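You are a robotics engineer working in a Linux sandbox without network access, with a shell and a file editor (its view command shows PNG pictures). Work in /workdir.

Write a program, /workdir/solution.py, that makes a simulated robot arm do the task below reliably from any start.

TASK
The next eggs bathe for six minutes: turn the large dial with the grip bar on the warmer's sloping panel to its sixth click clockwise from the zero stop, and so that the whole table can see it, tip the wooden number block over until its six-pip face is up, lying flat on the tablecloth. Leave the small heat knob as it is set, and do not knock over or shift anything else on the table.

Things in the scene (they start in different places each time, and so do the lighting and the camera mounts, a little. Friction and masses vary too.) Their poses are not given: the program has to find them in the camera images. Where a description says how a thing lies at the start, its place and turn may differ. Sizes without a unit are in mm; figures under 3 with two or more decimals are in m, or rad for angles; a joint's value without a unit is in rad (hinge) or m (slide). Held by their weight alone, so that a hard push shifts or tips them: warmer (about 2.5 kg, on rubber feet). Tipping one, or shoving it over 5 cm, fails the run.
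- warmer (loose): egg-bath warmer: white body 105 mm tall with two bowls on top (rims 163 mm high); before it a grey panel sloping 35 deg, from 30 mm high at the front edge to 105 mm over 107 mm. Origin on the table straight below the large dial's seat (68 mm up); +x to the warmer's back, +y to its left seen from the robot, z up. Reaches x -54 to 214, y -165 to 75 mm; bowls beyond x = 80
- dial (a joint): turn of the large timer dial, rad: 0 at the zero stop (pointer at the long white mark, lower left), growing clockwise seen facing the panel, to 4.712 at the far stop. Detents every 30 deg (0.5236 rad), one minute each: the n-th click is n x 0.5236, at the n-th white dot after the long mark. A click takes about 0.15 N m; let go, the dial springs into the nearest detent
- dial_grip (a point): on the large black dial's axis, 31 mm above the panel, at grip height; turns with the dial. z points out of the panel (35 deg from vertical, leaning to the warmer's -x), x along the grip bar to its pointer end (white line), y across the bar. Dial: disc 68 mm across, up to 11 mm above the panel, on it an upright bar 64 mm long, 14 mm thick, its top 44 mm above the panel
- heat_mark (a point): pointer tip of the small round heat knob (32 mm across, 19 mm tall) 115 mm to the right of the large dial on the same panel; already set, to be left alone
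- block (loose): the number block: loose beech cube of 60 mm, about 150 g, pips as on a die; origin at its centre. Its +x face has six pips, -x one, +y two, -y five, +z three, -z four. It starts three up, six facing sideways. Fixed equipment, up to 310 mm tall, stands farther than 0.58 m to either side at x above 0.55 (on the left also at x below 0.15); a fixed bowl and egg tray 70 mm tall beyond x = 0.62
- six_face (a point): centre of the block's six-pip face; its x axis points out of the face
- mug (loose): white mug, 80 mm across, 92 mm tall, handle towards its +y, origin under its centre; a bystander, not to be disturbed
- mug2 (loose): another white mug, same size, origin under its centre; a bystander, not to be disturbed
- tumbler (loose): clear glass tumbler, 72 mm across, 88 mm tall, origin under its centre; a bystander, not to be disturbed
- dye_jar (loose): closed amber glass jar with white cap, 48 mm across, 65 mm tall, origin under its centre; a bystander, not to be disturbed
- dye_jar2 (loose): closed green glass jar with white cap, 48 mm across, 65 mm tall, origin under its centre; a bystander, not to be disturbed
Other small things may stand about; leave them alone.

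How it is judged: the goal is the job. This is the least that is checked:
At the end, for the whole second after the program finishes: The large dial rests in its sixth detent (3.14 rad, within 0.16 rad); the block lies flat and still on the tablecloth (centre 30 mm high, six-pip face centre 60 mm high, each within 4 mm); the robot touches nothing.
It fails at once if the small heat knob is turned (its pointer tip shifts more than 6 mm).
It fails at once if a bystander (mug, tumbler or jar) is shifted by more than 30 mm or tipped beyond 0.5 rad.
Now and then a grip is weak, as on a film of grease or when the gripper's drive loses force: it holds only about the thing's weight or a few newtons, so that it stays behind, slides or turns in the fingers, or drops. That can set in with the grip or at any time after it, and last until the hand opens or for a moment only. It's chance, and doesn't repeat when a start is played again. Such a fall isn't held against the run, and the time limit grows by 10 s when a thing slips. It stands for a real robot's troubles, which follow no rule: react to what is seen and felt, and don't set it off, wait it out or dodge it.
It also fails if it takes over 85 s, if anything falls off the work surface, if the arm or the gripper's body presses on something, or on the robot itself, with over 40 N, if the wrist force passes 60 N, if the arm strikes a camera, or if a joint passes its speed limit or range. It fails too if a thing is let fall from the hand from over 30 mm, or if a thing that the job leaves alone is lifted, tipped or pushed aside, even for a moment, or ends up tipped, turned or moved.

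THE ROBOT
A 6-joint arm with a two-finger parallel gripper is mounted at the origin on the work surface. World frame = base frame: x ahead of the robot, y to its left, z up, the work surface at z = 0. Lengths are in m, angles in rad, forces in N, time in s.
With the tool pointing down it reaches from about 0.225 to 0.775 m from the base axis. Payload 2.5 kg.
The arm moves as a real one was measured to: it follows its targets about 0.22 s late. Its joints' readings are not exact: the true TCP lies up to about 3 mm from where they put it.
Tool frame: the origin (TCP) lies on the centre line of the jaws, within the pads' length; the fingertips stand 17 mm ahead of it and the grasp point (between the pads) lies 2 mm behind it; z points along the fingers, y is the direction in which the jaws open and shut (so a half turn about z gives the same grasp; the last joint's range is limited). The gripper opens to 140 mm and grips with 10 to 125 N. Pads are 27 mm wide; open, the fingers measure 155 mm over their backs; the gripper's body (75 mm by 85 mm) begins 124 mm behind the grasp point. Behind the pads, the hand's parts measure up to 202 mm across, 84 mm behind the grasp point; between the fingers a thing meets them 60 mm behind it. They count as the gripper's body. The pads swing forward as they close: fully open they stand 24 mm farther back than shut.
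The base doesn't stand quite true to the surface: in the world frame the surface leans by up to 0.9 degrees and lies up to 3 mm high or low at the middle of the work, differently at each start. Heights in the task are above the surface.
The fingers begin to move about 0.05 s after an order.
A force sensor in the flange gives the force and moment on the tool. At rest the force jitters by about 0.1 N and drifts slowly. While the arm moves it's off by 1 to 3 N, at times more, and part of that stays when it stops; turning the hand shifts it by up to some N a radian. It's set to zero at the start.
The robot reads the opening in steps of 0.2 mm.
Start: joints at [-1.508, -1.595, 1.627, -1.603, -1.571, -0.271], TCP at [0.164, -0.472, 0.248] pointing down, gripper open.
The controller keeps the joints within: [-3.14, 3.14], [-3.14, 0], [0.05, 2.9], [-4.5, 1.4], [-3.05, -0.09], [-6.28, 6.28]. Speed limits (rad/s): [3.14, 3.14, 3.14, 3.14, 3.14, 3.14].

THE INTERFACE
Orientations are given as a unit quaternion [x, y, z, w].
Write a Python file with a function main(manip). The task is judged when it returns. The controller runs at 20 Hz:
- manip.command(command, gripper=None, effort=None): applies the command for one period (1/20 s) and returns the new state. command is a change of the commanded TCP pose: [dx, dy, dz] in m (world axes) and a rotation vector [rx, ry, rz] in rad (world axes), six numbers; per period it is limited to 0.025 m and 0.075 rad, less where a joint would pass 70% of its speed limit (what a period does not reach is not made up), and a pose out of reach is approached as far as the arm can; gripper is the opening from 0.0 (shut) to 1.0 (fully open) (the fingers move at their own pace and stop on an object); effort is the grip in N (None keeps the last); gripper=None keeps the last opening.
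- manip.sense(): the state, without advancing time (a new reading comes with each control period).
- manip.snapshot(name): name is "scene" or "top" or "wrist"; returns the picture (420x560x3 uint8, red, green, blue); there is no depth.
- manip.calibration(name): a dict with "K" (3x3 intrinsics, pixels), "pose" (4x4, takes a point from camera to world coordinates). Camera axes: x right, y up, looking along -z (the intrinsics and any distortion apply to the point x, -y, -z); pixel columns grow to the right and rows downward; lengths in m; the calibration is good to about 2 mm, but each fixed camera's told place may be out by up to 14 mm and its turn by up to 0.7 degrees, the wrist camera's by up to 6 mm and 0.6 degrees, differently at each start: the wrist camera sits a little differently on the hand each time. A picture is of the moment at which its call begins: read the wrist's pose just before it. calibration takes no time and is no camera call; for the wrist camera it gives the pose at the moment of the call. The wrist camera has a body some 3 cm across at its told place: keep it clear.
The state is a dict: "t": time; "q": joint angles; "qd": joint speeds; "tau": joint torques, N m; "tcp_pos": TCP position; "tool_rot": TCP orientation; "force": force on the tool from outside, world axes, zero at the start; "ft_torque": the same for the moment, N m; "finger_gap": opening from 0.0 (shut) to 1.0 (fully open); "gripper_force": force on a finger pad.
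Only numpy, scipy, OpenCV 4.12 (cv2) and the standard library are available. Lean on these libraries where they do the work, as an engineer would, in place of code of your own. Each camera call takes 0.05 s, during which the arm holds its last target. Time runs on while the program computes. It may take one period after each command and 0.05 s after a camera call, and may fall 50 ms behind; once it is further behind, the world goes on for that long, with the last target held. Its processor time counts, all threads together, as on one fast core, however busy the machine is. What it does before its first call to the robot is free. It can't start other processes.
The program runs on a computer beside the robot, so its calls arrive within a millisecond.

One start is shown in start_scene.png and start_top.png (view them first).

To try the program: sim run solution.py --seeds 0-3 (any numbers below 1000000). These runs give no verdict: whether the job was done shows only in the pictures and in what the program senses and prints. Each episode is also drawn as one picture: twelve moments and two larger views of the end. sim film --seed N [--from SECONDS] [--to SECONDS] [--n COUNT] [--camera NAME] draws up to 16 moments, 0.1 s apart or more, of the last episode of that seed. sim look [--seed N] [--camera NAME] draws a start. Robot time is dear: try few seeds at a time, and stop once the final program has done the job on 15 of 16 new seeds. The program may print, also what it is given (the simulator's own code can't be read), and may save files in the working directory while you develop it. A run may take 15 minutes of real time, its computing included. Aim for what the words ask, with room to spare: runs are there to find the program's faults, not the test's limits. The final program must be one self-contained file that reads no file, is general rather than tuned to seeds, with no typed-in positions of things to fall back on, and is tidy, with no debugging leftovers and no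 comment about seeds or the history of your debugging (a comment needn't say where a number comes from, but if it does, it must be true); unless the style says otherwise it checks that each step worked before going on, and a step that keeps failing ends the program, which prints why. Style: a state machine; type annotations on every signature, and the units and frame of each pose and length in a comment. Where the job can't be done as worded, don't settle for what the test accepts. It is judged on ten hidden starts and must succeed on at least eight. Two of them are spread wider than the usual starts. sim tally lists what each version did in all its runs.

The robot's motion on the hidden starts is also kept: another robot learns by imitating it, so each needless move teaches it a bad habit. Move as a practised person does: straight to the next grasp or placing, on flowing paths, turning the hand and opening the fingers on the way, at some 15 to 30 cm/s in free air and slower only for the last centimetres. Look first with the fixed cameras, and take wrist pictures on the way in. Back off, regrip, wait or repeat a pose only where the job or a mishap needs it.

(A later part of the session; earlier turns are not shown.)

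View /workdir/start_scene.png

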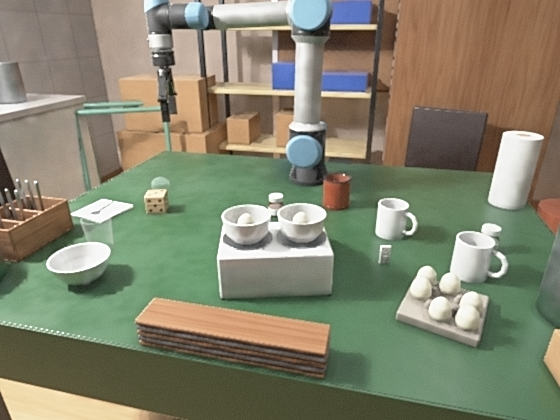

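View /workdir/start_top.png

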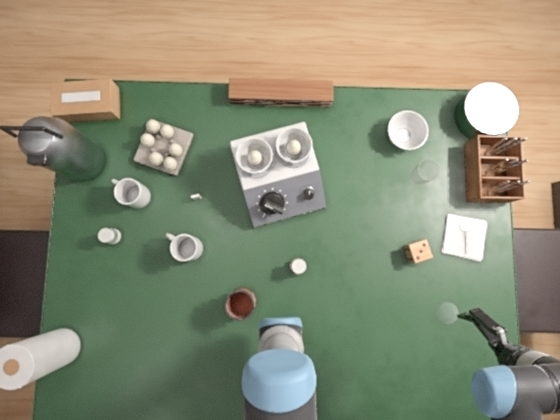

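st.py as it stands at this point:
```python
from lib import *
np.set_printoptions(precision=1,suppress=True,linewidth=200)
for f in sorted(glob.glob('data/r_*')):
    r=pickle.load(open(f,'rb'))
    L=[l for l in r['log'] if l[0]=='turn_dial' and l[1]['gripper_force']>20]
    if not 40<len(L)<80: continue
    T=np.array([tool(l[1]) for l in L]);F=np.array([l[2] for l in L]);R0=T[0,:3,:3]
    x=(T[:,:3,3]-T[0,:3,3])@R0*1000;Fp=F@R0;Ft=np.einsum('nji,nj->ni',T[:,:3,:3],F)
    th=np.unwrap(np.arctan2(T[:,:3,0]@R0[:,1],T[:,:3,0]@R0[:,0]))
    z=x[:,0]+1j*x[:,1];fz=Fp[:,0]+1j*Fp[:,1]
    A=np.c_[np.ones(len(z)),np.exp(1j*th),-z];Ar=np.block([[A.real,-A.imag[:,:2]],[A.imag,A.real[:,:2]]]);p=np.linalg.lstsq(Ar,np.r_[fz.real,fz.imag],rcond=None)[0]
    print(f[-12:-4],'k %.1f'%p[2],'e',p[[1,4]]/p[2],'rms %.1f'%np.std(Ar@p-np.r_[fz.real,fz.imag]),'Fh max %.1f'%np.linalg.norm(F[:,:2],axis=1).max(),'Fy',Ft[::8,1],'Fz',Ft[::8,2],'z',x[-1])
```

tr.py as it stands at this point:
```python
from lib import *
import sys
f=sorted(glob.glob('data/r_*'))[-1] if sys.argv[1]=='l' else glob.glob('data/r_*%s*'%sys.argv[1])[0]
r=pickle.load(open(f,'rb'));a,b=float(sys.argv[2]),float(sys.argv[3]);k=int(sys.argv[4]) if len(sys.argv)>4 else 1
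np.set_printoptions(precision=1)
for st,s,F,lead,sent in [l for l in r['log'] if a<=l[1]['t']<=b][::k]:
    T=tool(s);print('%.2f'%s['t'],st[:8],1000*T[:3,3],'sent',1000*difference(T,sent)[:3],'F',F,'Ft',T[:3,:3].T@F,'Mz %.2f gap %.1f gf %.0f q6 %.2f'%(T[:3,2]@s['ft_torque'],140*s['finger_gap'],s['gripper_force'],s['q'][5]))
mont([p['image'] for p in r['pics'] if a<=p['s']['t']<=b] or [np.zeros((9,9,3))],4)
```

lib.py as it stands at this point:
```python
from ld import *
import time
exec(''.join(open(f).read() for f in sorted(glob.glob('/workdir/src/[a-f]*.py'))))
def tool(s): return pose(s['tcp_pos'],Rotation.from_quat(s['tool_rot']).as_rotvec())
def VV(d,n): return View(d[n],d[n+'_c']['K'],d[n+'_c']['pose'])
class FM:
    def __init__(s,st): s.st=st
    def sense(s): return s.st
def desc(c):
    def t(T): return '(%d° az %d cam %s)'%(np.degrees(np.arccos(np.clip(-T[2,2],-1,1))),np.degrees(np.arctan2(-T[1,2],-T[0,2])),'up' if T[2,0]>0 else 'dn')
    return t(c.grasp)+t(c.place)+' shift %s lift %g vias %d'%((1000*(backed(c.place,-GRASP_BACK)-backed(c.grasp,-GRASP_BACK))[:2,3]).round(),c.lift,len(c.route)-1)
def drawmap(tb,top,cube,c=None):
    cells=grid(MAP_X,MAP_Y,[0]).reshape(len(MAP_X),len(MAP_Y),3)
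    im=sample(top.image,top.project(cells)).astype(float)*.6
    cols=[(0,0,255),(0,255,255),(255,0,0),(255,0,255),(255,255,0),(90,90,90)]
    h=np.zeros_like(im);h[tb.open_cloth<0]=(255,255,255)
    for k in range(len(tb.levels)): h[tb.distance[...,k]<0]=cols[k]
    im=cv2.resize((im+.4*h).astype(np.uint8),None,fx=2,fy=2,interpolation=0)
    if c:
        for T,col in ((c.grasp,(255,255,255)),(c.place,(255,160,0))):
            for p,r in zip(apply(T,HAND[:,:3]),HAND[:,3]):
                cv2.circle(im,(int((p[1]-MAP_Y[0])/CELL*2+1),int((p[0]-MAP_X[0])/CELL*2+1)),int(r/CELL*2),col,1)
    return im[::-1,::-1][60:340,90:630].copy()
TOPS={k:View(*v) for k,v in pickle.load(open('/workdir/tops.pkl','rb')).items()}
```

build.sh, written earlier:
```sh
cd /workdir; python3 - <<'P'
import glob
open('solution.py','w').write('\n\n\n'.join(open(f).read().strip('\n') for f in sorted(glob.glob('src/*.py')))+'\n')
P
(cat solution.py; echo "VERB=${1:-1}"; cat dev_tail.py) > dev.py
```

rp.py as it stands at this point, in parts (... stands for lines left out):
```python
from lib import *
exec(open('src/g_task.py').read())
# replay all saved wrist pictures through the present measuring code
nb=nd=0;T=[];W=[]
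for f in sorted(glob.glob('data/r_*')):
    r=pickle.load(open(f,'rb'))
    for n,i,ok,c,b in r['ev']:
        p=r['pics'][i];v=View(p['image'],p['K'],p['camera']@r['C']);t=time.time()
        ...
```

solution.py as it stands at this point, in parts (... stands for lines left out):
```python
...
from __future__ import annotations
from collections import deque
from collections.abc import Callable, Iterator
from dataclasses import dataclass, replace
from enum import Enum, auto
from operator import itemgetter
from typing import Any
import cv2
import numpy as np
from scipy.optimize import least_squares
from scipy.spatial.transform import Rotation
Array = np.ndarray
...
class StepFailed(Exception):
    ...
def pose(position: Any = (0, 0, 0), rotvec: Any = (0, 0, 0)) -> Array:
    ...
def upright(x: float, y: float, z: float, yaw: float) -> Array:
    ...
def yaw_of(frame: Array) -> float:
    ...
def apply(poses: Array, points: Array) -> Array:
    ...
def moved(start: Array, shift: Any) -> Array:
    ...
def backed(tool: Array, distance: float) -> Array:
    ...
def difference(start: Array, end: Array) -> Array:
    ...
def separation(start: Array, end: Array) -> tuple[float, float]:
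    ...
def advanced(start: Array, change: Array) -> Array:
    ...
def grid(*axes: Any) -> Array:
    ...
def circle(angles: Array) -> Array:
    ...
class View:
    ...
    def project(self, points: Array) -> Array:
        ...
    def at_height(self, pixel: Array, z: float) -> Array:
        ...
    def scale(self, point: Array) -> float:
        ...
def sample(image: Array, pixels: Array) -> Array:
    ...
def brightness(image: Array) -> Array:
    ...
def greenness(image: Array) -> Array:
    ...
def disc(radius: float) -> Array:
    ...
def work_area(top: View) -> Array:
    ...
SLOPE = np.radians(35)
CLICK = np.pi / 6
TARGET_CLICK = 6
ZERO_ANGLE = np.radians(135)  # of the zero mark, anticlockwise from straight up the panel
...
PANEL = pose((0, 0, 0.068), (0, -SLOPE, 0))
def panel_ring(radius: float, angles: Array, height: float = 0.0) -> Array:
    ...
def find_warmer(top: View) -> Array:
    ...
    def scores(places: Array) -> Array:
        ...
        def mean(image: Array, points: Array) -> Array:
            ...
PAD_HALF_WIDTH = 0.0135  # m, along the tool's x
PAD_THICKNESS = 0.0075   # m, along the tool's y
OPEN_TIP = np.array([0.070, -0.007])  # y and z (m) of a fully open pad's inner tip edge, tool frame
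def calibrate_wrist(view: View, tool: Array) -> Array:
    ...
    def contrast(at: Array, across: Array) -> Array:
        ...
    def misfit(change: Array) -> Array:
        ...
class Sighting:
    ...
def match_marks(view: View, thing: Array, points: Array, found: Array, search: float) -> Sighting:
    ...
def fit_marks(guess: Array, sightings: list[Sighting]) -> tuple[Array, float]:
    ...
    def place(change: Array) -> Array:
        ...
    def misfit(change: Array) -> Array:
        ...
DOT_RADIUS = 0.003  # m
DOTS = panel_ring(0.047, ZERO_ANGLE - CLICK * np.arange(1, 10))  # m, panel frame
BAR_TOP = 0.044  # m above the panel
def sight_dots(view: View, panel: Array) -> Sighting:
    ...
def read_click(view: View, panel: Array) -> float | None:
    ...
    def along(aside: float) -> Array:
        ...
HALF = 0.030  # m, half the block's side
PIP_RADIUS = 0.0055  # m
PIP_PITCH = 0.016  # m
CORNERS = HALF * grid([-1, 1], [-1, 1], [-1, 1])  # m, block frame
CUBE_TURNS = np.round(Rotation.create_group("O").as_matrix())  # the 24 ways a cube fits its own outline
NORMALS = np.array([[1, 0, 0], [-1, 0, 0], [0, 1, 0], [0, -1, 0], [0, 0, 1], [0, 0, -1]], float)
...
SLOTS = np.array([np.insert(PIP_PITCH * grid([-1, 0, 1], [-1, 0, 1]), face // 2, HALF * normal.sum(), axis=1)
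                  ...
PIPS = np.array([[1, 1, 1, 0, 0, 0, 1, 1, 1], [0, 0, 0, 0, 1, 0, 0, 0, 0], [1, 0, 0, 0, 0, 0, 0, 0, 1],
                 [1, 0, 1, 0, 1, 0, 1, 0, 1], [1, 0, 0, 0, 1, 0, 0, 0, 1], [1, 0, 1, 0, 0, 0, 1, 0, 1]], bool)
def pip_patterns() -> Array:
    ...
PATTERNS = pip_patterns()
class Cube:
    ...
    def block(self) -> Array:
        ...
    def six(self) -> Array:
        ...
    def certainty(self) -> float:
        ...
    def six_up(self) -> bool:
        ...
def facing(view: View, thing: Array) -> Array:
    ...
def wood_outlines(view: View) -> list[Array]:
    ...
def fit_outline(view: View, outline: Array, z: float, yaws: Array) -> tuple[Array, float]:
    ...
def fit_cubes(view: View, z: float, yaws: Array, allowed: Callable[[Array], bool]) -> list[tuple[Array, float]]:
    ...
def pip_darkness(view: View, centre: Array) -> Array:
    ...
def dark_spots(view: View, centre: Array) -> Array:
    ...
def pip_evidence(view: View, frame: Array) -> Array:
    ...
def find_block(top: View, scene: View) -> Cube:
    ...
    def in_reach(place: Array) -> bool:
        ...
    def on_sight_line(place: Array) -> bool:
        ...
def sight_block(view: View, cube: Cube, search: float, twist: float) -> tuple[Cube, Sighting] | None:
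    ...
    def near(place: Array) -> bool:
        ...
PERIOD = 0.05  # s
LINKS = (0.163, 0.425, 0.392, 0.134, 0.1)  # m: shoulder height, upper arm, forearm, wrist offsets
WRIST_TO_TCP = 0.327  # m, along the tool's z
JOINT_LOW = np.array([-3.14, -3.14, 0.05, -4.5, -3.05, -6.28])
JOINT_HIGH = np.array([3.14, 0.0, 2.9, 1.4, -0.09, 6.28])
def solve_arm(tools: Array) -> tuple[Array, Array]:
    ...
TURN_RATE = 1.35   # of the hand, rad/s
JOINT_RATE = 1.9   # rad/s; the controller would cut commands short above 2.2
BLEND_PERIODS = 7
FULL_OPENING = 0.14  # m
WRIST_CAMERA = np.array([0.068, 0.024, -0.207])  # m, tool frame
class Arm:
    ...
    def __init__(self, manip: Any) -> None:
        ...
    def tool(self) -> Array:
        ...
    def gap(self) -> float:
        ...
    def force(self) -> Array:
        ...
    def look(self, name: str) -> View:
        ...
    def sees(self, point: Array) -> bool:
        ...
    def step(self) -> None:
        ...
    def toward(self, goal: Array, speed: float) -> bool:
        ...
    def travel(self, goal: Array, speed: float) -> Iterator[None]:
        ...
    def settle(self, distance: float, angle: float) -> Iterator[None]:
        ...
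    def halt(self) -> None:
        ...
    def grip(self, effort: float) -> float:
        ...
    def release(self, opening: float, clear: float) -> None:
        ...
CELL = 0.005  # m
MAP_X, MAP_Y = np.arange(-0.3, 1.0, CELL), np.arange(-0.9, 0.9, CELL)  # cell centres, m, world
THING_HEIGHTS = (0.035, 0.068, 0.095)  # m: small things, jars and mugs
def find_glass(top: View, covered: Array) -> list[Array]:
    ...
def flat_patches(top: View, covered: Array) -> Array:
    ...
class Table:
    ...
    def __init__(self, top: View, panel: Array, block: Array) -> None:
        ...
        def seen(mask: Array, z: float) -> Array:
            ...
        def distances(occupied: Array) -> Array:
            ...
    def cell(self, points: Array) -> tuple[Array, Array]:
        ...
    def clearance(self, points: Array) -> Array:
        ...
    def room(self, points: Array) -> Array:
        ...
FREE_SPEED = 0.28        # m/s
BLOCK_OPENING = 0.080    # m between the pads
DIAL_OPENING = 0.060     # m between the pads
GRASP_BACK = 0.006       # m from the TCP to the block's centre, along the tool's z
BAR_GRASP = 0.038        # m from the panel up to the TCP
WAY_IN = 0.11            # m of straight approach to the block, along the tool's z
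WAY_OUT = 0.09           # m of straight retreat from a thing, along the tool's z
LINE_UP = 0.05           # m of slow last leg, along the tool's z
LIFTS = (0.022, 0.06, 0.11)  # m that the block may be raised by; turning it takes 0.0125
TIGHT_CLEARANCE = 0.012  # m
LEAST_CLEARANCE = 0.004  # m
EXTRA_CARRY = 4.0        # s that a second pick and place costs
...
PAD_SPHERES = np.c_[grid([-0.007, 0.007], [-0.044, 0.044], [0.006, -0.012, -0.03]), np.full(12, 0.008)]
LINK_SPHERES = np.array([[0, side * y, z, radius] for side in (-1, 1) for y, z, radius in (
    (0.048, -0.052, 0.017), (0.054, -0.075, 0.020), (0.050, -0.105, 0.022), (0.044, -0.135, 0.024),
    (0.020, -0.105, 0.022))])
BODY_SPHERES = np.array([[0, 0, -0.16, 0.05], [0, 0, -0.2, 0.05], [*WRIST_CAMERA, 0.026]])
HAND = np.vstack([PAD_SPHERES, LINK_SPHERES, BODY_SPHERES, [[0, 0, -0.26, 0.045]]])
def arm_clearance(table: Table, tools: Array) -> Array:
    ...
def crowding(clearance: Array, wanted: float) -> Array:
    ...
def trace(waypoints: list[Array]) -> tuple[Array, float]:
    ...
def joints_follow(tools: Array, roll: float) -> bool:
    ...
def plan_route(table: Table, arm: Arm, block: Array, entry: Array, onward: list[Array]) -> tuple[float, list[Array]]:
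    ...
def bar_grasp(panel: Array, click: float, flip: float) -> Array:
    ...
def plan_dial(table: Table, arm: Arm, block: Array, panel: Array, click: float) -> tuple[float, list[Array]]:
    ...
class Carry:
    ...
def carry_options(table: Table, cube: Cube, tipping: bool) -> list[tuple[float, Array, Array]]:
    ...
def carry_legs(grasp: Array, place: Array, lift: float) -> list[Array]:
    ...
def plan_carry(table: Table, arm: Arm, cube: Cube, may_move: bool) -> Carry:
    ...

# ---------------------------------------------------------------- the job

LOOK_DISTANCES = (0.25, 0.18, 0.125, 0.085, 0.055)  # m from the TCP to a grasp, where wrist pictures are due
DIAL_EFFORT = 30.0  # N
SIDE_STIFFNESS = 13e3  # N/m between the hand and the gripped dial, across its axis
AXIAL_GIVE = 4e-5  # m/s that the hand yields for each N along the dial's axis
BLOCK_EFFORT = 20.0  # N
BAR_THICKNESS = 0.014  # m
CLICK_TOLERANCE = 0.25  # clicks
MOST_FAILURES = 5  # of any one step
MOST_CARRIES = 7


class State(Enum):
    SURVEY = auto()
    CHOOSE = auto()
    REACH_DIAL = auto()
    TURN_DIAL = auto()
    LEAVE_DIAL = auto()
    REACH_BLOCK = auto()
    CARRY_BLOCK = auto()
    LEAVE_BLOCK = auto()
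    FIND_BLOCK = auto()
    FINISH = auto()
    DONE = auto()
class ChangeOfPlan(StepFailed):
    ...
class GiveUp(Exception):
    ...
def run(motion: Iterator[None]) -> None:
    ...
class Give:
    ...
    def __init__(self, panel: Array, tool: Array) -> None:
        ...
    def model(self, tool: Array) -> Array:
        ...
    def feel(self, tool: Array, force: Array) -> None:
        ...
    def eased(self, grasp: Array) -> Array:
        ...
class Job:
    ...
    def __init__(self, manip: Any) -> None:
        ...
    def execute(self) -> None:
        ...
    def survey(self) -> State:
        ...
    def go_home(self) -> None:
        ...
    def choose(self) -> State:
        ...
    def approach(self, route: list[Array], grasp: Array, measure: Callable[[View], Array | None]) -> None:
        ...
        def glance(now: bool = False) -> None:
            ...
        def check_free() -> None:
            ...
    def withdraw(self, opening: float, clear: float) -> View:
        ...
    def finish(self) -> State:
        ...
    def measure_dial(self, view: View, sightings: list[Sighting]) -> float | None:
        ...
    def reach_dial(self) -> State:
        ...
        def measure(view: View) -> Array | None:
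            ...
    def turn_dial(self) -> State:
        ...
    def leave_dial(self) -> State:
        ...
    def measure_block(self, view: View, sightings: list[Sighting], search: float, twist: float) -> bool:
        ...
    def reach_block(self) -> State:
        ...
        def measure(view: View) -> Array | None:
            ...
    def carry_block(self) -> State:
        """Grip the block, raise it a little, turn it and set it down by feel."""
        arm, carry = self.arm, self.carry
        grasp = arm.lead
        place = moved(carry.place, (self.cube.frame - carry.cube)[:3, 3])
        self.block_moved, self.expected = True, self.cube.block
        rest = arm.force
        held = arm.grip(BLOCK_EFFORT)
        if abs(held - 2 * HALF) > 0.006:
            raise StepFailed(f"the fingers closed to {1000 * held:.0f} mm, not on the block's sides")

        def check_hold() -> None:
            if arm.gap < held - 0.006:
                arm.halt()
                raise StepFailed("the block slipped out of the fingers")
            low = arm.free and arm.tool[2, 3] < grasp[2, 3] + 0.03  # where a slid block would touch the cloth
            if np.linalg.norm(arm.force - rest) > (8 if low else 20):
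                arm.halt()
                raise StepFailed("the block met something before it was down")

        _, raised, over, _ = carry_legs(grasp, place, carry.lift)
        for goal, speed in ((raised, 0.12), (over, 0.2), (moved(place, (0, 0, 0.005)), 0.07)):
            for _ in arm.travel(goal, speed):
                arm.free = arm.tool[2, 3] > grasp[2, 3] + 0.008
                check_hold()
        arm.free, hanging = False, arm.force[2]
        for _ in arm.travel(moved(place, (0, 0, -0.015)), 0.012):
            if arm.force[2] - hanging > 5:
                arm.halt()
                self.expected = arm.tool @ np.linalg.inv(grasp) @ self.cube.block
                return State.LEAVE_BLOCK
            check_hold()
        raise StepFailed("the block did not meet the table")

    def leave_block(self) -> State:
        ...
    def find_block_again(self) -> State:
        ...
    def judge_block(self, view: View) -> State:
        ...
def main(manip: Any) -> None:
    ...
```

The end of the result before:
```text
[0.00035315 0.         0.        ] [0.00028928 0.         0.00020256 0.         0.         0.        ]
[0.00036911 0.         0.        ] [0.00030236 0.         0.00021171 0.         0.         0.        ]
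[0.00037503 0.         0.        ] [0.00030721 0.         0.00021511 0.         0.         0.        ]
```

```bash
cd /workdir && sim run dev.py --seeds 1000,1005 | grep -v "_block"; sim tally | tail -2; python3 st.py | tail -2; f=$(ls data/r_* | tail -2 | head -1 | cut -c14-25); python3 tr.py $f 16.7 20.1 2;  python3 tr.py l 4.6 8 2
```

```text
seed 1000: ran (22.21 s, 0.51 s of it while the program computed)
  peaks (forces smoothed over 0.04 s; joint_speed as a share of its limit): {'wrist_N': 35.35, 'joint_speed': 0.54}
  printed:
     0.00- 0.43 survey Fmax 0.0 click 0 cert 0.05
    12.36-16.26 reach_dial Fmax 2.2 
    16.26-19.61 turn_dial Fmax 13.8 
    19.61-20.46 leave_dial Fmax 1.7 
    Done: the dial is at its sixth click and the block lies six up
    20.46-20.81 finish Fmax 1.0 
    /workdir/data/r_1799227701790797053.pkl
seed 1005: ran (17.39 s, 0.49 s of it while the program computed)
  peaks (forces smoothed over 0.04 s; joint_speed as a share of its limit): {'wrist_N': 20.21, 'joint_speed': 0.58}
  printed:
     0.00- 0.59 survey Fmax 0.0 click 0 cert 0.40
     0.59- 4.59 reach_dial Fmax 2.0 
     4.59- 7.94 turn_dial Fmax 20.3 
     7.94- 8.79 leave_dial Fmax 2.7 
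    Done: the dial is at its sixth click and the block lies six up
    15.54-15.99 finish Fmax 1.5 
    /workdir/data/r_1799227688452133241.pkl
seed 1000 drawn, picture: /workdir/pics/film_77_1000.png
seed 1005 drawn, picture: /workdir/pics/film_77_1005.png
2 run
version 17, dev.py: 2 runs, on seeds 1000,1005; peak wrist force 35 N, highest fall 0 mm, largest shift of a thing to be left alone 0 mm
The program as it stands hasn't run.
52133241 k 27.3 e [0.8 0. ] rms 0.6 Fh max 16.3 Fy [ 4.7  4.2  2.3  1.7  0.2  0.5  0.7 -0.2] Fz [-17.8 -14.6  -5.4  -1.8  -0.6  -0.6   0.8  -0.2] z [-1.6  0.2 -0.2]
90797053 k 0.8 e [2.7 1.9] rms 1.0 Fh max 11.3 Fy [0.3 3.5 3.2 0.2 0.9 1.1 1.4 0.9] Fz [ -7.6 -11.7  -9.2  -3.   -2.1  -0.3   0.5   1.2] z [-5.3 -0.2  0. ]
4.61 carry_bl [ 458.  -193.9   48.2] sent [-5.3 -9.2  8.9] F [ 0.4  1.4 -0.6] Ft [-1.4  0.4  0.6] Mz -0.03 gap 60.0 gf 2 q6 1.43
4.71 carry_bl [ 454.4 -200.3   53.1] sent [ -9.6 -16.4   6.3] F [-0.4  0.4 -1.6] Ft [-0.2  0.5  1.6] Mz -0.02 gap 59.1 gf 28 q6 1.41
4.81 carry_bl [ 448.4 -211.1   56.5] sent [-13.6 -23.    3. ] F [ 0.3  0.4 -0.4] Ft [-0.5 -0.   0.4] Mz -0.02 gap 59.1 gf 28 q6 1.38
4.91 carry_bl [ 440.6 -224.8   57.9] sent [-13.7 -22.9   0. ] F [-0.2 -0.4 -1.8] Ft [ 0.4 -0.   1.8] Mz -0.01 gap 59.1 gf 28 q6 1.34
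5.01 carry_bl [ 433.  -238.1   57.6] sent [-11.  -18.3  -3.1] F [-0.1 -1.  -0.6] Ft [ 0.9 -0.4  0.6] Mz -0.02 gap 59.1 gf 28 q6 1.30
5.11 carry_bl [ 426.9 -248.4   55.5] sent [ -7.1 -11.7  -5.8] F [-0.1  0.2 -1. ] Ft [-0.2  0.2  1. ] Mz -0.03 gap 59.1 gf 28 q6 1.27
5.21 carry_bl [ 423.1 -254.7   51.8] sent [-3.3 -5.3 -7. ] F [ 0.  -0.3 -1.4] Ft [ 0.2 -0.1  1.4] Mz -0.01 gap 59.1 gf 28 q6 1.25
5.31 leave_bl [ 422.6 -258.7   49.6] sent [-2.8 -1.4 -7.9] F [-4.7  9.6 46.4] Ft [ -6.2   8.4 -46.4] Mz -0.08 gap 59.1 gf 32 q6 1.24
5.41 leave_bl [ 421.  -258.1   46.9] sent [1.3 1.4 3.2] F [-0.5  0.1 -0.7] Ft [0.2 0.5 0.7] Mz -0.03 gap 79.2 gf 0 q6 1.24
5.51 leave_bl [ 421.6 -257.5   48.3] sent [0.7 0.9 3. ] F [-0.1 -0.1 -0.2] Ft [0.1 0.  0.2] Mz -0.02 gap 80.0 gf 0 q6 1.24
5.61 leave_bl [ 421.9 -257.    50.7] sent [0.3 0.4 7.1] F [-0.7 -0.6 -0.8] Ft [0.9 0.3 0.8] Mz -0.02 gap 80.0 gf 0 q6 1.24
5.71 leave_bl [ 422.1 -256.8   55.7] sent [ 0.2  0.1 13.7] F [-0.3 -0.1 -1.2] Ft [0.2 0.2 1.2] Mz -0.03 gap 80.0 gf 0 q6 1.24
5.81 leave_bl [ 422.2 -256.7   64.6] sent [ 0.1  0.1 21.4] F [-0.1  0.7 -1.1] Ft [-0.6  0.4  1.1] Mz -0.01 gap 80.0 gf 0 q6 1.24
5.91 leave_bl [ 422.4 -256.8   77.8] sent [-0.1  0.2 26.3] F [-0.6 -0.8 -0.9] Ft [1.  0.1 0.9] Mz -0.03 gap 80.0 gf 0 q6 1.24
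6.01 leave_bl [ 422.5 -257.    93.6] sent [-0.3  0.3 27.2] F [-0.5 -0.   0.1] Ft [ 0.2  0.4 -0.1] Mz -0.02 gap 80.0 gf 0 q6 1.24
6.16 reach_bl [ 422.6 -257.1  115.2] sent [-0.7  0.7 17.8] F [-0.6 -0.2  0.1] Ft [ 0.5  0.5 -0.1] Mz -0.03 gap 80.0 gf 0 q6 1.24
6.26 reach_bl [ 422.2 -256.7  125.9] sent [-1.8  1.2 16.4] F [ 0.3  0.4 -0.8] Ft [-0.5 -0.   0.8] Mz -0.03 gap 80.0 gf 0 q6 1.25
6.36 reach_bl [ 421.  -255.9  135.5] sent [-3.4  2.1 13.4] F [ 0.2 -0.2  0.1] Ft [ 0.  -0.2 -0.1] Mz -0.03 gap 80.0 gf 0 q6 1.27
6.46 reach_bl [ 418.7 -254.6  143.6] sent [-5.2  3.2 13. ] F [ 1.2 -0.5 -0.2] Ft [-0.3 -1.2  0.2] Mz -0.03 gap 80.0 gf 0 q6 1.31
6.56 reach_bl [ 415.4 -252.6  151.5] sent [-6.2  3.9 13.3] F [ 0.5 -0.4  0.6] Ft [-0.1 -0.7 -0.6] Mz -0.03 gap 80.0 gf 0 q6 1.37
6.66 reach_bl [ 411.5 -250.4  159.6] sent [-6.6  4.2 13.4] F [-0.1 -0.8 -0.7] Ft [ 0.7 -0.4  0.7] Mz -0.00 gap 80.0 gf 0 q6 1.44
6.76 reach_bl [ 407.3 -247.9  167.8] sent [-6.7  4.4 13.4] F [-1.5 -0.4 -0.3] Ft [1.4 0.7 0. ] Mz -0.02 gap 80.0 gf 0 q6 1.53
6.86 reach_bl [ 403.  -245.4  175.6] sent [-6.8  4.5  9.9] F [-1.4  0.5 -0.8] Ft [1.1 1.2 0.5] Mz -0.01 gap 80.0 gf 0 q6 1.61
6.96 reach_bl [ 398.8 -242.8  181.1] sent [-6.8  4.5  3.5] F [-1.3 -0.6  0.7] Ft [ 1.2 -0.1 -1. ] Mz 0.02 gap 80.0 gf 0 q6 1.70
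7.06 reach_bl [ 394.5 -240.2  182.6] sent [-6.9  4.6 -4.3] F [-0.2 -0.3  1.2] Ft [-0.  -0.4 -1.2] Mz 0.03 gap 80.0 gf 0 q6 1.80
7.21 reach_bl [ 388.2 -236.4  176.5] sent [-4.9  3.3 -8.5] F [-0.7  0.4 -0.9] Ft [0.9 0.6 0.6] Mz 0.05 gap 80.0 gf 0 q6 1.94
7.31 reach_bl [ 384.8 -234.4  170.6] sent [ -5.8   3.9 -12.8] F [-0.6 -0.4  0.5] Ft [ 0.4 -0.4 -0.6] Mz 0.05 gap 80.0 gf 0 q6 2.03
7.41 reach_bl [ 381.2 -232.2  162.8] sent [ -6.6   4.4 -15.2] F [ 0.5 -1.   0.6] Ft [-0.7 -1.  -0.2] Mz 0.09 gap 80.0 gf 0 q6 2.12
7.51 reach_bl [ 377.3 -229.9  153.6] sent [ -6.1   4.3 -16.3] F [-0.1 -0.3  0.3] Ft [-0.1 -0.4 -0.3] Mz 0.11 gap 80.0 gf 0 q6 2.23
7.66 reach_bl [ 373.2 -227.3  138.4] sent [ -2.1   1.9 -12.2] F [-0.7  1.9 -0.9] Ft [ 1.5  1.6 -0. ] Mz 0.12 gap 80.0 gf 0 q6 2.38
7.76 reach_bl [ 372.6 -226.8  129.9] sent [  1.8  -0.3 -15.3] F [ 0.1  1.6 -0.8] Ft [0.9 1.6 0.4] Mz 0.14 gap 80.0 gf 0 q6 2.46
7.86 reach_bl [ 374.5 -227.8  120.2] sent [  6.6  -2.7 -18. ] F [-0.1  1.   0.1] Ft [ 0.4  0.9 -0.3] Mz 0.15 gap 80.0 gf 0 q6 2.52
7.96 reach_bl [ 378.9 -230.2  109.3] sent [  9.4  -4.1 -19.3] F [-0.8 -0.3 -0.3] Ft [ 0.6 -0.6 -0.1] Mz 0.17 gap 80.0 gf 0 q6 2.56
[ WARN:0@0.334] global loadsave.cpp:1063 imwrite_ Unsupported depth image for selected encoder is fallbacked to CV_8U.
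```

```bash
cd /workdir && python3 tr.py l 4.0 5.5 1; python3 tr.py 688452133241 12.0 14.8 1; grep -n "def carry_legs" -A16 src/f_plan.py; cat > gf.py <<'E'
from lib import *
for f in sorted(glob.glob('data/r_*')):
    r=pickle.load(open(f,'rb'))
    for nm in ('carry_block','turn_dial'):
        L=[l for l in r['log'] if l[0]==nm]
        g=np.array([l[1]['gripper_force'] for l in L])
        if len(g)>10: print(f[-12:-4],nm,'min %.0f max %.0f'%(g[8:].min(),g[8:].max()),np.round(g[:8]),end=' | ')
    print()
E
python3 gf.py
```

```text
4.01 carry_bl [ 459.8 -190.8   38.4] sent [ 0. -0. -1.] F [ 0.4 -0.1  0.1] Ft [-0.2 -0.4 -0.1] Mz -0.02 gap 80.0 gf 0 q6 1.45
4.06 carry_bl [ 459.8 -190.8   38. ] sent [ 0.  -0.  -0.6] F [ 0.3  0.1 -0. ] Ft [-0.2 -0.2  0. ] Mz -0.01 gap 70.1 gf 0 q6 1.45
4.11 carry_bl [ 459.9 -190.9   37.9] sent [-0.1  0.1 -0.5] F [-1.8  0.9 13. ] Ft [  0.1   2.  -13. ] Mz -0.01 gap 59.7 gf 19 q6 1.45
4.16 carry_bl [ 460.1 -191.    38. ] sent [-0.3  0.2 -0.6] F [-1.6  1.4  8. ] Ft [-0.4  2.1 -8. ] Mz -0.02 gap 59.5 gf 21 q6 1.45
4.21 carry_bl [ 460.1 -191.    38. ] sent [-0.3  0.2 -0.6] F [-1.8  1.3  8.4] Ft [-0.2  2.2 -8.4] Mz -0.02 gap 59.5 gf 21 q6 1.45
4.26 carry_bl [ 460.1 -191.    38. ] sent [-0.3  0.2  0.2] F [-1.2  1.1  6.5] Ft [-0.3  1.6 -6.5] Mz -0.02 gap 59.5 gf 21 q6 1.45
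4.31 carry_bl [ 459.9 -190.9   38. ] sent [-0.1  0.1  1.8] F [ 0.1 -0.2 -1.6] Ft [ 0.1 -0.2  1.6] Mz -0.01 gap 59.5 gf 22 q6 1.45
4.36 carry_bl [ 459.7 -190.7   38.4] sent [ 0.1 -0.1  3.8] F [ 0.1  0.4 -1.5] Ft [-0.4  0.1  1.5] Mz -0.01 gap 59.7 gf 12 q6 1.45
4.41 carry_bl [ 459.7 -190.7   39.4] sent [ 0.1 -0.1  5.9] F [-0.1 -0.  -0.8] Ft [0.1 0.1 0.8] Mz -0.02 gap 60.0 gf 3 q6 1.45
4.46 carry_bl [ 459.7 -190.8   41. ] sent [-0.6 -1.2  7.4] F [ 0.2  0.3 -1.1] Ft [-0.3 -0.   1.1] Mz -0.03 gap 60.0 gf 3 q6 1.44
4.51 carry_bl [ 459.5 -191.2   43.1] sent [-1.8 -3.3  8.5] F [-0.2  0.6 -0.6] Ft [-0.4  0.5  0.6] Mz -0.03 gap 60.0 gf 2 q6 1.44
4.56 carry_bl [ 458.9 -192.2   45.6] sent [-3.4 -6.   9.2] F [-0.   1.2 -0.8] Ft [-1.   0.6  0.8] Mz -0.02 gap 60.0 gf 2 q6 1.44
4.61 carry_bl [ 458.  -193.9   48.2] sent [-5.3 -9.2  8.9] F [ 0.4  1.4 -0.6] Ft [-1.4  0.4  0.6] Mz -0.03 gap 60.0 gf 2 q6 1.43
4.66 carry_bl [ 456.5 -196.6   50.8] sent [ -7.4 -12.7   7.8] F [-0.2  0.7 -1.1] Ft [-0.5  0.5  1.1] Mz -0.03 gap 59.1 gf 28 q6 1.43
4.71 carry_bl [ 454.4 -200.3   53.1] sent [ -9.6 -16.4   6.3] F [-0.4  0.4 -1.6] Ft [-0.2  0.5  1.6] Mz -0.02 gap 59.1 gf 28 q6 1.41
4.76 carry_bl [ 451.7 -205.2   55. ] sent [-11.9 -20.3   4.4] F [ 0.3 -0.3 -1. ] Ft [ 0.1 -0.4  1. ] Mz -0.01 gap 59.1 gf 28 q6 1.40
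4.81 carry_bl [ 448.4 -211.1   56.5] sent [-13.6 -23.    3. ] F [ 0.3  0.4 -0.4] Ft [-0.5 -0.   0.4] Mz -0.02 gap 59.1 gf 28 q6 1.38
4.86 carry_bl [ 444.6 -217.8   57.4] sent [-14.1 -23.7   1.5] F [ 0.4  0.2 -1.5] Ft [-0.3 -0.3  1.5] Mz -0.01 gap 59.1 gf 28 q6 1.36
4.91 carry_bl [ 440.6 -224.8   57.9] sent [-13.7 -22.9   0. ] F [-0.2 -0.4 -1.8] Ft [ 0.4 -0.   1.8] Mz -0.01 gap 59.1 gf 28 q6 1.34
4.96 carry_bl [ 436.7 -231.7   58. ] sent [-12.6 -20.9  -1.5] F [-0.9 -0.7 -0.6] Ft [1.  0.4 0.6] Mz -0.02 gap 59.1 gf 28 q6 1.32
5.01 carry_bl [ 433.  -238.1   57.6] sent [-11.  -18.3  -3.1] F [-0.1 -1.  -0.6] Ft [ 0.9 -0.4  0.6] Mz -0.02 gap 59.1 gf 28 q6 1.30
5.06 carry_bl [ 429.7 -243.7   56.8] sent [ -9.2 -15.1  -4.6] F [-0.1 -0.5 -1.3] Ft [ 0.5 -0.1  1.3] Mz -0.02 gap 59.1 gf 28 q6 1.28
5.11 carry_bl [ 426.9 -248.4   55.5] sent [ -7.1 -11.7  -5.8] F [-0.1  0.2 -1. ] Ft [-0.2  0.2  1. ] Mz -0.03 gap 59.1 gf 28 q6 1.27
5.16 carry_bl [ 424.7 -252.1   53.8] sent [-4.9 -8.  -6.7] F [-0.2  0.  -1.7] Ft [0.1 0.2 1.7] Mz -0.03 gap 59.1 gf 28 q6 1.26
5.21 carry_bl [ 423.1 -254.7   51.8] sent [-3.3 -5.3 -7. ] F [ 0.  -0.3 -1.4] Ft [ 0.2 -0.1  1.4] Mz -0.01 gap 59.1 gf 28 q6 1.25
5.26 carry_bl [ 422.3 -256.7   50.1] sent [-2.5 -3.4 -7. ] F [-2.6  5.6 29.8] Ft [ -3.7   5.  -29.8] Mz -0.08 gap 59.1 gf 30 q6 1.24
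5.31 leave_bl [ 422.6 -258.7   49.6] sent [-2.8 -1.4 -7.9] F [-4.7  9.6 46.4] Ft [ -6.2   8.4 -46.4] Mz -0.08 gap 59.1 gf 32 q6 1.24
5.36 leave_bl [ 421.4 -258.8   47.5] sent [0.9 2.1 2.6] F [-1.  -0.4 -1.7] Ft [0.8 0.7 1.7] Mz -0.03 gap 69.0 gf 0 q6 1.24
5.41 leave_bl [ 421.  -258.1   46.9] sent [1.3 1.4 3.2] F [-0.5  0.1 -0.7] Ft [0.2 0.5 0.7] Mz -0.03 gap 79.2 gf 0 q6 1.24
5.46 leave_bl [ 421.3 -257.8   47.5] sent [1.  1.2 2.5] F [-0.1 -0.1 -0. ] Ft [0.1 0.1 0. ] Mz -0.03 gap 80.0 gf 0 q6 1.24
12.04 reach_bl [330.5 359.8  39.4] sent [-0.3 -1.3 -1.8] F [-0.5  0.3  0. ] Ft [ 0.1 -0.5 -0.1] Mz 0.09 gap 80.0 gf 0 q6 5.79
12.09 reach_bl [330.5 359.4  38.8] sent [-0.2 -0.9 -1.2] F [-0.2 -0.1 -0. ] Ft [-0.1 -0.1  0.1] Mz 0.10 gap 80.0 gf 0 q6 5.79
12.14 carry_bl [330.4 359.1  38.4] sent [-0.1 -0.6 -0.8] F [-0.2  0.3 -0. ] Ft [ 0.2 -0.2 -0.1] Mz 0.10 gap 80.0 gf 0 q6 5.79
12.19 carry_bl [330.3 358.9  38.1] sent [-0.1 -0.4 -0.5] F [-0.2  0.1 -0.1] Ft [ 0.1 -0.2  0.1] Mz 0.09 gap 70.1 gf 0 q6 5.79
12.24 carry_bl [330.4 358.7  38. ] sent [-0.1 -0.2 -0.4] F [-1.3 -0.7 10.8] Ft [-7.  -1.1 -8.3] Mz -0.12 gap 59.7 gf 19 q6 5.79
12.29 carry_bl [330.4 358.7  38.1] sent [-0.1 -0.2 -0.5] F [0.  1.5 6.1] Ft [-2.3 -0.3 -5.8] Mz -0.01 gap 59.5 gf 20 q6 5.79
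12.34 carry_bl [330.4 358.7  38. ] sent [-0.1 -0.2 -0.5] F [-0.1  1.6  6.3] Ft [-2.3 -0.4 -6.1] Mz -0.01 gap 59.5 gf 20 q6 5.79
12.39 carry_bl [330.4 358.7  38.1] sent [-0.1 -0.2  0.3] F [-0.2  1.8  4.7] Ft [-1.3 -0.5 -4.8] Mz -0.00 gap 59.5 gf 20 q6 5.79
12.44 carry_bl [330.3 358.6  38.2] sent [-0.1 -0.1  1.8] F [ 0.2  0.8 -0.9] Ft [1.2 0.  0.2] Mz 0.07 gap 59.5 gf 20 q6 5.79
12.49 carry_bl [330.2 358.5  38.5] sent [ 0.  -0.   3.8] F [ 0.2  0.6 -2.2] Ft [1.8 0.1 1.4] Mz 0.09 gap 59.5 gf 20 q6 5.79
12.54 carry_bl [330.2 358.5  39.5] sent [0.1 0.  5.9] F [-0.3  0.3 -2.2] Ft [ 1.4 -0.4  1.7] Mz 0.10 gap 59.5 gf 20 q6 5.79
12.59 carry_bl [330.1 358.5  41.1] sent [0.1 0.2 7.5] F [-0.2 -0.1 -1.9] Ft [ 1.  -0.2  1.6] Mz 0.09 gap 59.5 gf 20 q6 5.79
12.64 carry_bl [330.2 358.6  43.2] sent [0.  0.5 8.6] F [ 0.7  0.1 -2.3] Ft [1.6 0.6 1.7] Mz 0.10 gap 59.5 gf 20 q6 5.79
12.69 carry_bl [330.2 358.8  45.5] sent [0.  0.9 9.3] F [-0.2 -0.4 -1.5] Ft [ 0.5 -0.1  1.5] Mz 0.10 gap 59.5 gf 20 q6 5.78
12.74 carry_bl [330.2 359.1  48. ] sent [-0.   1.3  9.1] F [-0.1  0.8 -1.6] Ft [ 1.5 -0.3  0.9] Mz 0.10 gap 59.5 gf 20 q6 5.78
12.79 carry_bl [330.2 359.5  50.6] sent [-0.1  1.8  8.1] F [-0.1  1.1 -1.3] Ft [ 1.6 -0.4  0.5] Mz 0.09 gap 59.5 gf 20 q6 5.77
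12.84 carry_bl [330.1 360.1  52.8] sent [-0.1  2.4  6.6] F [ 1.2  1.  -1.7] Ft [1.9 0.9 0.8] Mz 0.09 gap 59.5 gf 20 q6 5.76
12.89 carry_bl [330.  360.8  54.5] sent [-0.1  3.   4.9] F [ 0.7  0.9 -1. ] Ft [1.4 0.5 0.4] Mz 0.10 gap 59.5 gf 20 q6 5.74
12.94 carry_bl [329.9 361.7  55.7] sent [-0.1  3.5  3.6] F [-0.   0.6 -1.3] Ft [ 1.1 -0.2  0.9] Mz 0.10 gap 59.5 gf 20 q6 5.72
12.99 carry_bl [329.8 362.6  56.4] sent [-0.1  3.9  2.8] F [ 0.9  0.  -2.5] Ft [1.2 0.9 2.2] Mz 0.11 gap 59.5 gf 20 q6 5.70
13.04 carry_bl [329.7 363.7  56.8] sent [-0.   4.1  2.4] F [ 0.  -0.5 -1.7] Ft [0.2 0.1 1.8] Mz 0.13 gap 59.5 gf 20 q6 5.68
13.09 carry_bl [329.6 364.8  56.9] sent [-0.   4.4  2.2] F [-0.4 -0.2 -1.5] Ft [ 0.2 -0.4  1.5] Mz 0.12 gap 59.5 gf 20 q6 5.65
13.14 carry_bl [329.5 366.   56.9] sent [-0.   4.5  2.1] F [ 0.5 -0.4 -0.9] Ft [-0.1  0.5  0.9] Mz 0.13 gap 59.5 gf 20 q6 5.63
13.19 carry_bl [329.4 367.2  56.8] sent [-0.1  4.6  2.2] F [ 0.2  0.5 -1.5] Ft [0.8 0.  1.3] Mz 0.12 gap 59.5 gf 20 q6 5.60
13.24 carry_bl [329.4 368.6  56.7] sent [-0.1  4.6  2.3] F [ 0.4 -0.6 -0.8] Ft [-0.4  0.6  0.9] Mz 0.14 gap 59.5 gf 20 q6 5.58
13.29 carry_bl [329.4 369.9  56.4] sent [-0.2  4.6  2.4] F [ 1.4 -0.1 -1.5] Ft [0.3 1.4 1.5] Mz 0.14 gap 59.5 gf 20 q6 5.55
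13.34 carry_bl [329.4 371.3  56.2] sent [-0.3  4.5  2.6] F [ 0.6  0.4 -0.7] Ft [0.5 0.5 0.7] Mz 0.13 gap 59.5 gf 20 q6 5.52
13.39 carry_bl [329.4 372.7  55.9] sent [-0.4  4.4  2.8] F [ 0.3  0.3 -1.8] Ft [0.2 0.2 1.8] Mz 0.13 gap 59.5 gf 20 q6 5.50
13.44 carry_bl [329.5 374.1  55.7] sent [-0.6  4.4  3. ] F [-1.1 -0.1 -1.5] Ft [-0.6 -1.   1.4] Mz 0.13 gap 59.5 gf 20 q6 5.47
13.49 carry_bl [329.6 375.5  55.4] sent [-0.7  4.3  3.3] F [-0.7  0.3 -0.5] Ft [ 0.  -0.8  0.5] Mz 0.12 gap 59.5 gf 20 q6 5.45
13.54 carry_bl [329.7 377.   55. ] sent [-0.9  4.1  3.5] F [ 0.4  0.7 -1.2] Ft [0.4 0.2 1.4] Mz 0.14 gap 59.5 gf 20 q6 5.42
13.59 carry_bl [329.8 378.4  54.6] sent [-1.1  4.   3.8] F [ 0.6  0.3 -1.6] Ft [-0.1  0.5  1.6] Mz 0.13 gap 59.5 gf 20 q6 5.40
13.64 carry_bl [329.9 379.9  54.2] sent [-1.3  3.9  4.2] F [-0.3  0.9 -0.6] Ft [ 0.4 -0.6  0.9] Mz 0.14 gap 59.5 gf 20 q6 5.37
13.69 carry_bl [330.1 381.3  53.8] sent [-1.6  3.7  4.6] F [-0.2 -0.3 -0.9] Ft [-0.7 -0.1  0.6] Mz 0.16 gap 59.5 gf 20 q6 5.35
13.74 carry_bl [330.2 382.8  53.3] sent [-1.8  3.5  5. ] F [-0.3 -0.4 -1.3] Ft [-1.1 -0.1  0.9] Mz 0.14 gap 59.5 gf 20 q6 5.32
13.79 carry_bl [330.4 384.2  52.8] sent [-2.   3.2  5.5] F [-0.5 -0.1 -0.9] Ft [-0.7 -0.5  0.6] Mz 0.14 gap 59.5 gf 20 q6 5.30
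13.84 carry_bl [330.5 385.4  52.4] sent [-2.2  2.9  5.3] F [-0.5  0.3 -1.9] Ft [-1.1 -0.6  1.6] Mz 0.14 gap 59.5 gf 20 q6 5.28
13.89 carry_bl [330.5 386.6  52.1] sent [-2.3  2.5  4.7] F [ 0.1  0.2 -0.7] Ft [-0.3  0.   0.6] Mz 0.15 gap 59.5 gf 20 q6 5.26
13.94 carry_bl [330.4 387.5  51.8] sent [-2.3  2.1  3.5] F [-0.4  0.1 -1.3] Ft [-0.9 -0.4  0.9] Mz 0.15 gap 59.5 gf 20 q6 5.24
13.99 carry_bl [330.3 388.3  51.5] sent [-2.1  1.7  1.8] F [-0.5  0.5 -1.5] Ft [-0.9 -0.7  1.3] Mz 0.14 gap 59.5 gf 20 q6 5.22
14.04 carry_bl [330.  388.9  51. ] sent [-1.9  1.4 -0.2] F [-0.3 -0.3 -1.3] Ft [-1.2 -0.2  0.5] Mz 0.16 gap 59.5 gf 20 q6 5.21
14.09 carry_bl [329.7 389.3  50.3] sent [-1.6  1.1 -2. ] F [-1.   0.1 -1. ] Ft [-0.9 -0.9  0.5] Mz 0.14 gap 59.5 gf 20 q6 5.20
14.14 carry_bl [329.4 389.6  49.3] sent [-1.3  0.8 -3.6] F [ 0.   0.4 -0.7] Ft [-0.3 -0.1  0.7] Mz 0.15 gap 59.5 gf 20 q6 5.19
14.19 carry_bl [329.1 389.8  48. ] sent [-1.   0.6 -4.5] F [ 0.4  1.  -1.2] Ft [-0.3  0.1  1.5] Mz 0.15 gap 59.5 gf 20 q6 5.18
14.24 carry_bl [328.9 390.   46.6] sent [-0.8  0.4 -4.8] F [ 0.4  0.4 -0.8] Ft [-0.3  0.2  0.9] Mz 0.14 gap 59.5 gf 20 q6 5.18
14.29 carry_bl [328.7 390.1  45. ] sent [-0.5  0.3 -4.7] F [ 0.1  0.8 -1.2] Ft [-0.5 -0.1  1.4] Mz 0.14 gap 59.5 gf 20 q6 5.18
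14.34 carry_bl [328.5 390.2  43.6] sent [-0.4  0.3 -4.2] F [ 0.1  0.7 -1.3] Ft [-0.6 -0.1  1.3] Mz 0.14 gap 59.5 gf 20 q6 5.17
14.39 carry_bl [328.4 390.2  42.2] sent [-0.2  0.2 -3.5] F [-0.1  0.9 -0.7] Ft [-0.1 -0.3  1.1] Mz 0.14 gap 59.5 gf 20 q6 5.17
14.44 carry_bl [328.3 390.3  41.1] sent [-0.2  0.2 -2.9] F [-0.2  0.7 -0.9] Ft [-0.3 -0.4  1. ] Mz 0.13 gap 59.5 gf 20 q6 5.17
14.49 carry_bl [328.2 390.3  40.1] sent [-0.1  0.1 -2.5] F [-0.5  0.2 -0.3] Ft [-0.2 -0.5  0.2] Mz 0.14 gap 59.5 gf 20 q6 5.17
14.54 carry_bl [328.2 390.3  39.3] sent [-0.1  0.1 -2.3] F [ 0.1  0.5 -0.6] Ft [-0.2 -0.1  0.7] Mz 0.13 gap 59.5 gf 20 q6 5.17
14.59 carry_bl [328.2 390.3  38.5] sent [-0.1  0.1 -2.1] F [ 0.1  0.2 -0.7] Ft [-0.5  0.   0.6] Mz 0.13 gap 59.5 gf 20 q6 5.17
14.64 carry_bl [328.2 390.3  37.8] sent [-0.   0.1 -2. ] F [ 0.   0.3 -0.9] Ft [-0.5 -0.1  0.7] Mz 0.14 gap 59.5 gf 20 q6 5.17
14.69 carry_bl [328.2 390.5  37.6] sent [-0.1 -0.1 -2.4] F [-1.1 -1.1  9.3] Ft [ 6.8 -0.7 -6.4] Mz 0.32 gap 59.5 gf 21 q6 5.17
14.74 leave_bl [328.3 390.8  37.5] sent [-0.2 -0.3 -2.8] F [-1.4 -2.8 14.7] Ft [ 10.3  -0.5 -10.9] Mz 0.39 gap 59.5 gf 21 q6 5.17
14.79 leave_bl [328.2 390.5  36.5] sent [-0.   0.1  1.1] F [ 0.   0.  -0.1] Ft [-0.   0.   0.1] Mz 0.15 gap 69.4 gf 0 q6 5.17
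289:def carry_legs(grasp: Array, place: Array, lift: float) -> list[Array]:
290-    """Tool poses (world) from the grasp up by a lift (m), over to the place and down."""
291-    return [grasp, moved(grasp, (0, 0, lift)), moved(place, (0, 0, lift)), place]
292-
293-
294-def plan_carry(table: Table, arm: Arm, cube: Cube, may_move: bool) -> Carry:
295-    """The quickest roomy way to tip the block or, if it is hemmed in and may_move is set, to move
296-    it to where it can be tipped."""
297-    best_cost, best = np.inf, None
298-    for tipping in (True, False):
299-        if not tipping and best and (not may_move or best_cost < EXTRA_CARRY + 3):
300-            break
301-        routes: dict[bytes, tuple[float, list[Array]]] = {}
302-        for option_cost, grasp, place in carry_options(table, cube, tipping)[:40 if tipping else 12]:
303-            key = grasp.tobytes()
304-            if key not in routes:
305-                routes[key] = plan_route(table, arm, cube.frame[:3, 3], backed(grasp, WAY_IN), [grasp])
40482743 carry_block min 22 max 22 [ 0.  0. 22. 22. 22. 22. 22. 22.] | 40482743 turn_dial min 40 max 43 [ 0.  0.  0.  0. 19. 41. 42. 42.] | 
88247413 carry_block min 21 max 22 [ 0.  0. 22. 22. 22. 22. 21. 21.] | 88247413 turn_dial min 33 max 34 [ 0.  0.  0.  0. 17. 33. 34. 34.] | 
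13217711 carry_block min 20 max 21 [ 0.  0. 20. 21. 21. 21. 20. 20.] | 13217711 turn_dial min 32 max 32 [ 0.  0.  0.  0. 19. 32. 32. 32.] | 
06128781 carry_block min 20 max 21 [ 0.  0. 19. 21. 21. 21. 20. 20.] | 06128781 turn_dial min 32 max 34 [ 0.  0.  0.  0. 18. 33. 34. 34.] | 
20273046 carry_block min 0 max 23 [ 0.  0. 20. 22. 22. 22. 21. 21.] | 20273046 turn_dial min 30 max 32 [ 0.  0.  0.  0. 20. 31. 31. 31.] | 
98042510 carry_block min 11 max 26 [ 0.  0. 20. 21. 21. 21. 20. 21.] | 98042510 turn_dial min 32 max 33 [ 0.  0.  0.  0. 18. 33. 33. 33.] | 
87086006 carry_block min 21 max 21 [ 0.  0. 21. 21. 21. 21. 21. 21.] | 87086006 turn_dial min 30 max 31 [ 0.  0.  0.  0. 19. 31. 31. 31.] | 
33513662 carry_block min 20 max 21 [ 0.  0. 20. 20. 21. 21. 20. 20.] | 33513662 turn_dial min 30 max 32 [ 0.  0.  0.  0. 19. 32. 32. 32.] | 
64951392 carry_block min 20 max 21 [ 0.  0. 19. 21. 21. 21. 20. 20.] | 64951392 turn_dial min 31 max 32 [ 0.  0.  0.  0. 20. 32. 32. 32.] | 
36810808 carry_block min 0 max 28 [ 0.  0. 20. 22. 22. 22. 21. 21.] | 36810808 turn_dial min 31 max 32 [ 0.  0.  0.  0. 19. 32. 32. 32.] | 
04312457 carry_block min 23 max 23 [ 0.  0. 23. 23. 23. 23. 23. 23.] | 04312457 turn_dial min 0 max 32 [ 0.  0.  0.  0. 19. 32. 32. 32.] | 
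03345956 carry_block min 0 max 24 [ 0.  0. 22. 22. 22. 24. 24. 24.] | 03345956 turn_dial min 0 max 33 [ 0.  0.  0.  0. 19. 32. 32. 32.] | 
57787779 carry_block min 21 max 21 [ 0.  0. 22. 22. 22. 22. 21. 21.] | 57787779 turn_dial min 0 max 33 [ 0.  0.  0.  0. 18. 33. 33. 33.] | 
18718700 carry_block min 0 max 23 [ 0.  0. 21. 21. 22. 21. 21. 21.] | 18718700 turn_dial min 30 max 32 [ 0.  0.  0.  0. 19. 32. 32. 32.] | 
01871237 carry_block min 21 max 21 [ 0.  0. 22. 22. 22. 22. 21. 21.] | 01871237 turn_dial min 32 max 33 [ 0.  0.  0.  0. 18. 33. 33. 33.] | 
19093123 carry_block min 20 max 21 [ 0.  0. 20. 21. 21. 21. 20. 20.] | 19093123 turn_dial min 30 max 32 [ 0.  0.  0.  0. 19. 32. 32. 32.] | 
57443173 carry_block min 22 max 23 [ 0.  0. 22. 22. 22. 22. 22. 22.] | 57443173 turn_dial min 32 max 33 [ 0.  0.  0.  0. 18. 33. 33. 33.] | 
83159892 carry_block min 0 max 25 [ 0.  0. 22. 22. 22. 22. 22.  5.] | 83159892 turn_dial min 31 max 32 [ 0.  0.  0.  0. 19. 32. 32. 32.] | 

95018568 carry_block min 0 max 22 [ 0.  0. 19. 21. 22. 21. 20. 20.] | 95018568 turn_dial min 31 max 33 [ 0.  0.  0.  0. 19. 32. 32. 32.] | 
35206281 carry_block min 20 max 21 [ 0.  0. 19. 20. 21. 20. 20. 20.] | 35206281 turn_dial min 30 max 32 [ 0.  0.  0.  0. 19. 32. 32. 32.] | 
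52133241 carry_block min 20 max 21 [ 0.  0. 19. 20. 20. 20. 20. 20.] | 52133241 turn_dial min 30 max 32 [ 0.  0.  0.  0. 19. 32. 32. 32.] | 
90797053 carry_block min 0 max 30 [ 0.  0. 19. 21. 21. 21. 22. 12.] | 90797053 turn_dial min 31 max 33 [ 0.  0.  0.  0. 19. 32. 32. 32.] | 
[ WARN:0@0.437] global loadsave.cpp:1063 imwrite_ Unsupported depth image for selected encoder is fallbacked to CV_8U.
[ WARN:0@0.542] global loadsave.cpp:1063 imwrite_ Unsupported depth image for selected encoder is fallbacked to CV_8U.
```

```bash
cd /workdir && grep -n "def gap" -B2 -A5 src/e_arm.py && python3 - <<'E'
p='src/g_task.py';s=open(p).read()
a=s.index("        def check_hold() -> None:");b=s.index("        for _ in arm.travel(moved(place, (0, 0, -0.015))")
s=s[:a]+'''        feel_from = 0.005  # m above the place, where the slow lowering begins

        def check_hold() -> None:
            nonlocal feel_from
            if arm.state["gripper_force"] < BLOCK_EFFORT / 2:  # the block may hang lower from now on
                feel_from = 0.025
            if arm.gap < held - 0.006:
                arm.halt()
                raise StepFailed("the block slipped out of the fingers")
            low = arm.free and arm.tool[2, 3] < grasp[2, 3] + 0.03  # where a slid block would touch the cloth
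            if np.linalg.norm(arm.force - rest) > (8 if low else 20):
                arm.halt()
                raise StepFailed("the block met something before it was down")

        _, raised, over, _ = carry_legs(grasp, place, carry.lift)
        for goal, speed in ((raised, 0.12), (over, 0.2)):
            for _ in arm.travel(goal, speed):
                arm.free = arm.tool[2, 3] > grasp[2, 3] + 0.008
                check_hold()
        while (height := arm.lead[2, 3] - place[2, 3]) > feel_from:
            arm.toward(place, np.clip(2 * height, 0.03, 0.15))
            arm.free = arm.tool[2, 3] > grasp[2, 3] + 0.008
            check_hold()
        arm.free, hanging = False, arm.force[2]
'''+s[b:]
s=s.replace("BLOCK_EFFORT = 20.0  # N","BLOCK_EFFORT = 15.0  # N; light, so that the block slides in the fingers if it meets the table early")
s=s.replace('''not on the block's sides")

        feel_from''','''not on the block's sides")
        feel_from''')
open(p,'w').write(s)
E
sh build.sh 0; awk 'length>120' solution.py; sim run solution.py --seeds 3000-3007; sim tally | tail -1
```

```text
62-
63-    @property
64:    def gap(self) -> float:
65-        """Measured opening between the pads (m)."""
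66-        return self.state["finger_gap"] * FULL_OPENING
67-
68-    @property
69-    def force(self) -> Array:
seed 3000: ran (16.37 s, 0.32 s of it while the program computed)
  peaks (forces smoothed over 0.04 s; joint_speed as a share of its limit): {'wrist_N': 16.15, 'joint_speed': 0.4}
  printed:
    Done: the dial is at its sixth click and the block lies six up
seed 3001: ran (16.18 s, 0.18 s of it while the program computed)
  peaks (forces smoothed over 0.04 s; joint_speed as a share of its limit): {'wrist_N': 14.05, 'joint_speed': 0.52}
  printed:
    Done: the dial is at its sixth click and the block lies six up
seed 3002: ran (16.62 s, 0.32 s of it while the program computed)
  peaks (forces smoothed over 0.04 s; joint_speed as a share of its limit): {'wrist_N': 15.21, 'joint_speed': 0.46}
  printed:
    Done: the dial is at its sixth click and the block lies six up
seed 3003: ran (15.7 s, 0.3 s of it while the program computed)
  peaks (forces smoothed over 0.04 s; joint_speed as a share of its limit): {'wrist_N': 16.01, 'joint_speed': 0.4}
  printed:
    Done: the dial is at its sixth click and the block lies six up
seed 3004: ran (17.75 s, 0.3 s of it while the program computed)
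  peaks (forces smoothed over 0.04 s; joint_speed as a share of its limit): {'wrist_N': 9.8, 'joint_speed': 0.55}
  printed:
    Done: the dial is at its sixth click and the block lies six up
seed 3005: ran (22.72 s, 0.27 s of it while the program computed)
  peaks (forces smoothed over 0.04 s; joint_speed as a share of its limit): {'wrist_N': 16.77, 'joint_speed': 0.51}
  printed:
    Done: the dial is at its sixth click and the block lies six up
seed 3006: ran (17.3 s, 0.25 s of it while the program computed)
  peaks (forces smoothed over 0.04 s; joint_speed as a share of its limit): {'wrist_N': 10.08, 'joint_speed': 0.4}
  printed:
    Done: the dial is at its sixth click and the block lies six up
seed 3007: ran (16.49 s, 0.29 s of it while the program computed)
  peaks (forces smoothed over 0.04 s; joint_speed as a share of its limit): {'wrist_N': 10.21, 'joint_speed': 0.48}
  printed:
    Done: the dial is at its sixth click and the block lies six up
seed 3000 drawn, picture: /workdir/pics/film_85_3000.png
seed 3001 drawn, picture: /workdir/pics/film_85_3001.png
seed 3002 drawn, picture: /workdir/pics/film_85_3002.png
seed 3003 drawn, picture: /workdir/pics/film_85_3003.png
seed 3004 drawn, picture: /workdir/pics/film_85_3004.png
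seed 3005 drawn, picture: /workdir/pics/film_85_3005.png
seed 3006 drawn, picture: /workdir/pics/film_85_3006.png
seed 3007 drawn, picture: /workdir/pics/film_85_3007.png
8 run
version 18, solution.py as it stands: 8 runs, on seeds 3000-3007; peak wrist force 17 N, highest fall 0 mm, largest shift of a thing to be left alone 1 mm
```

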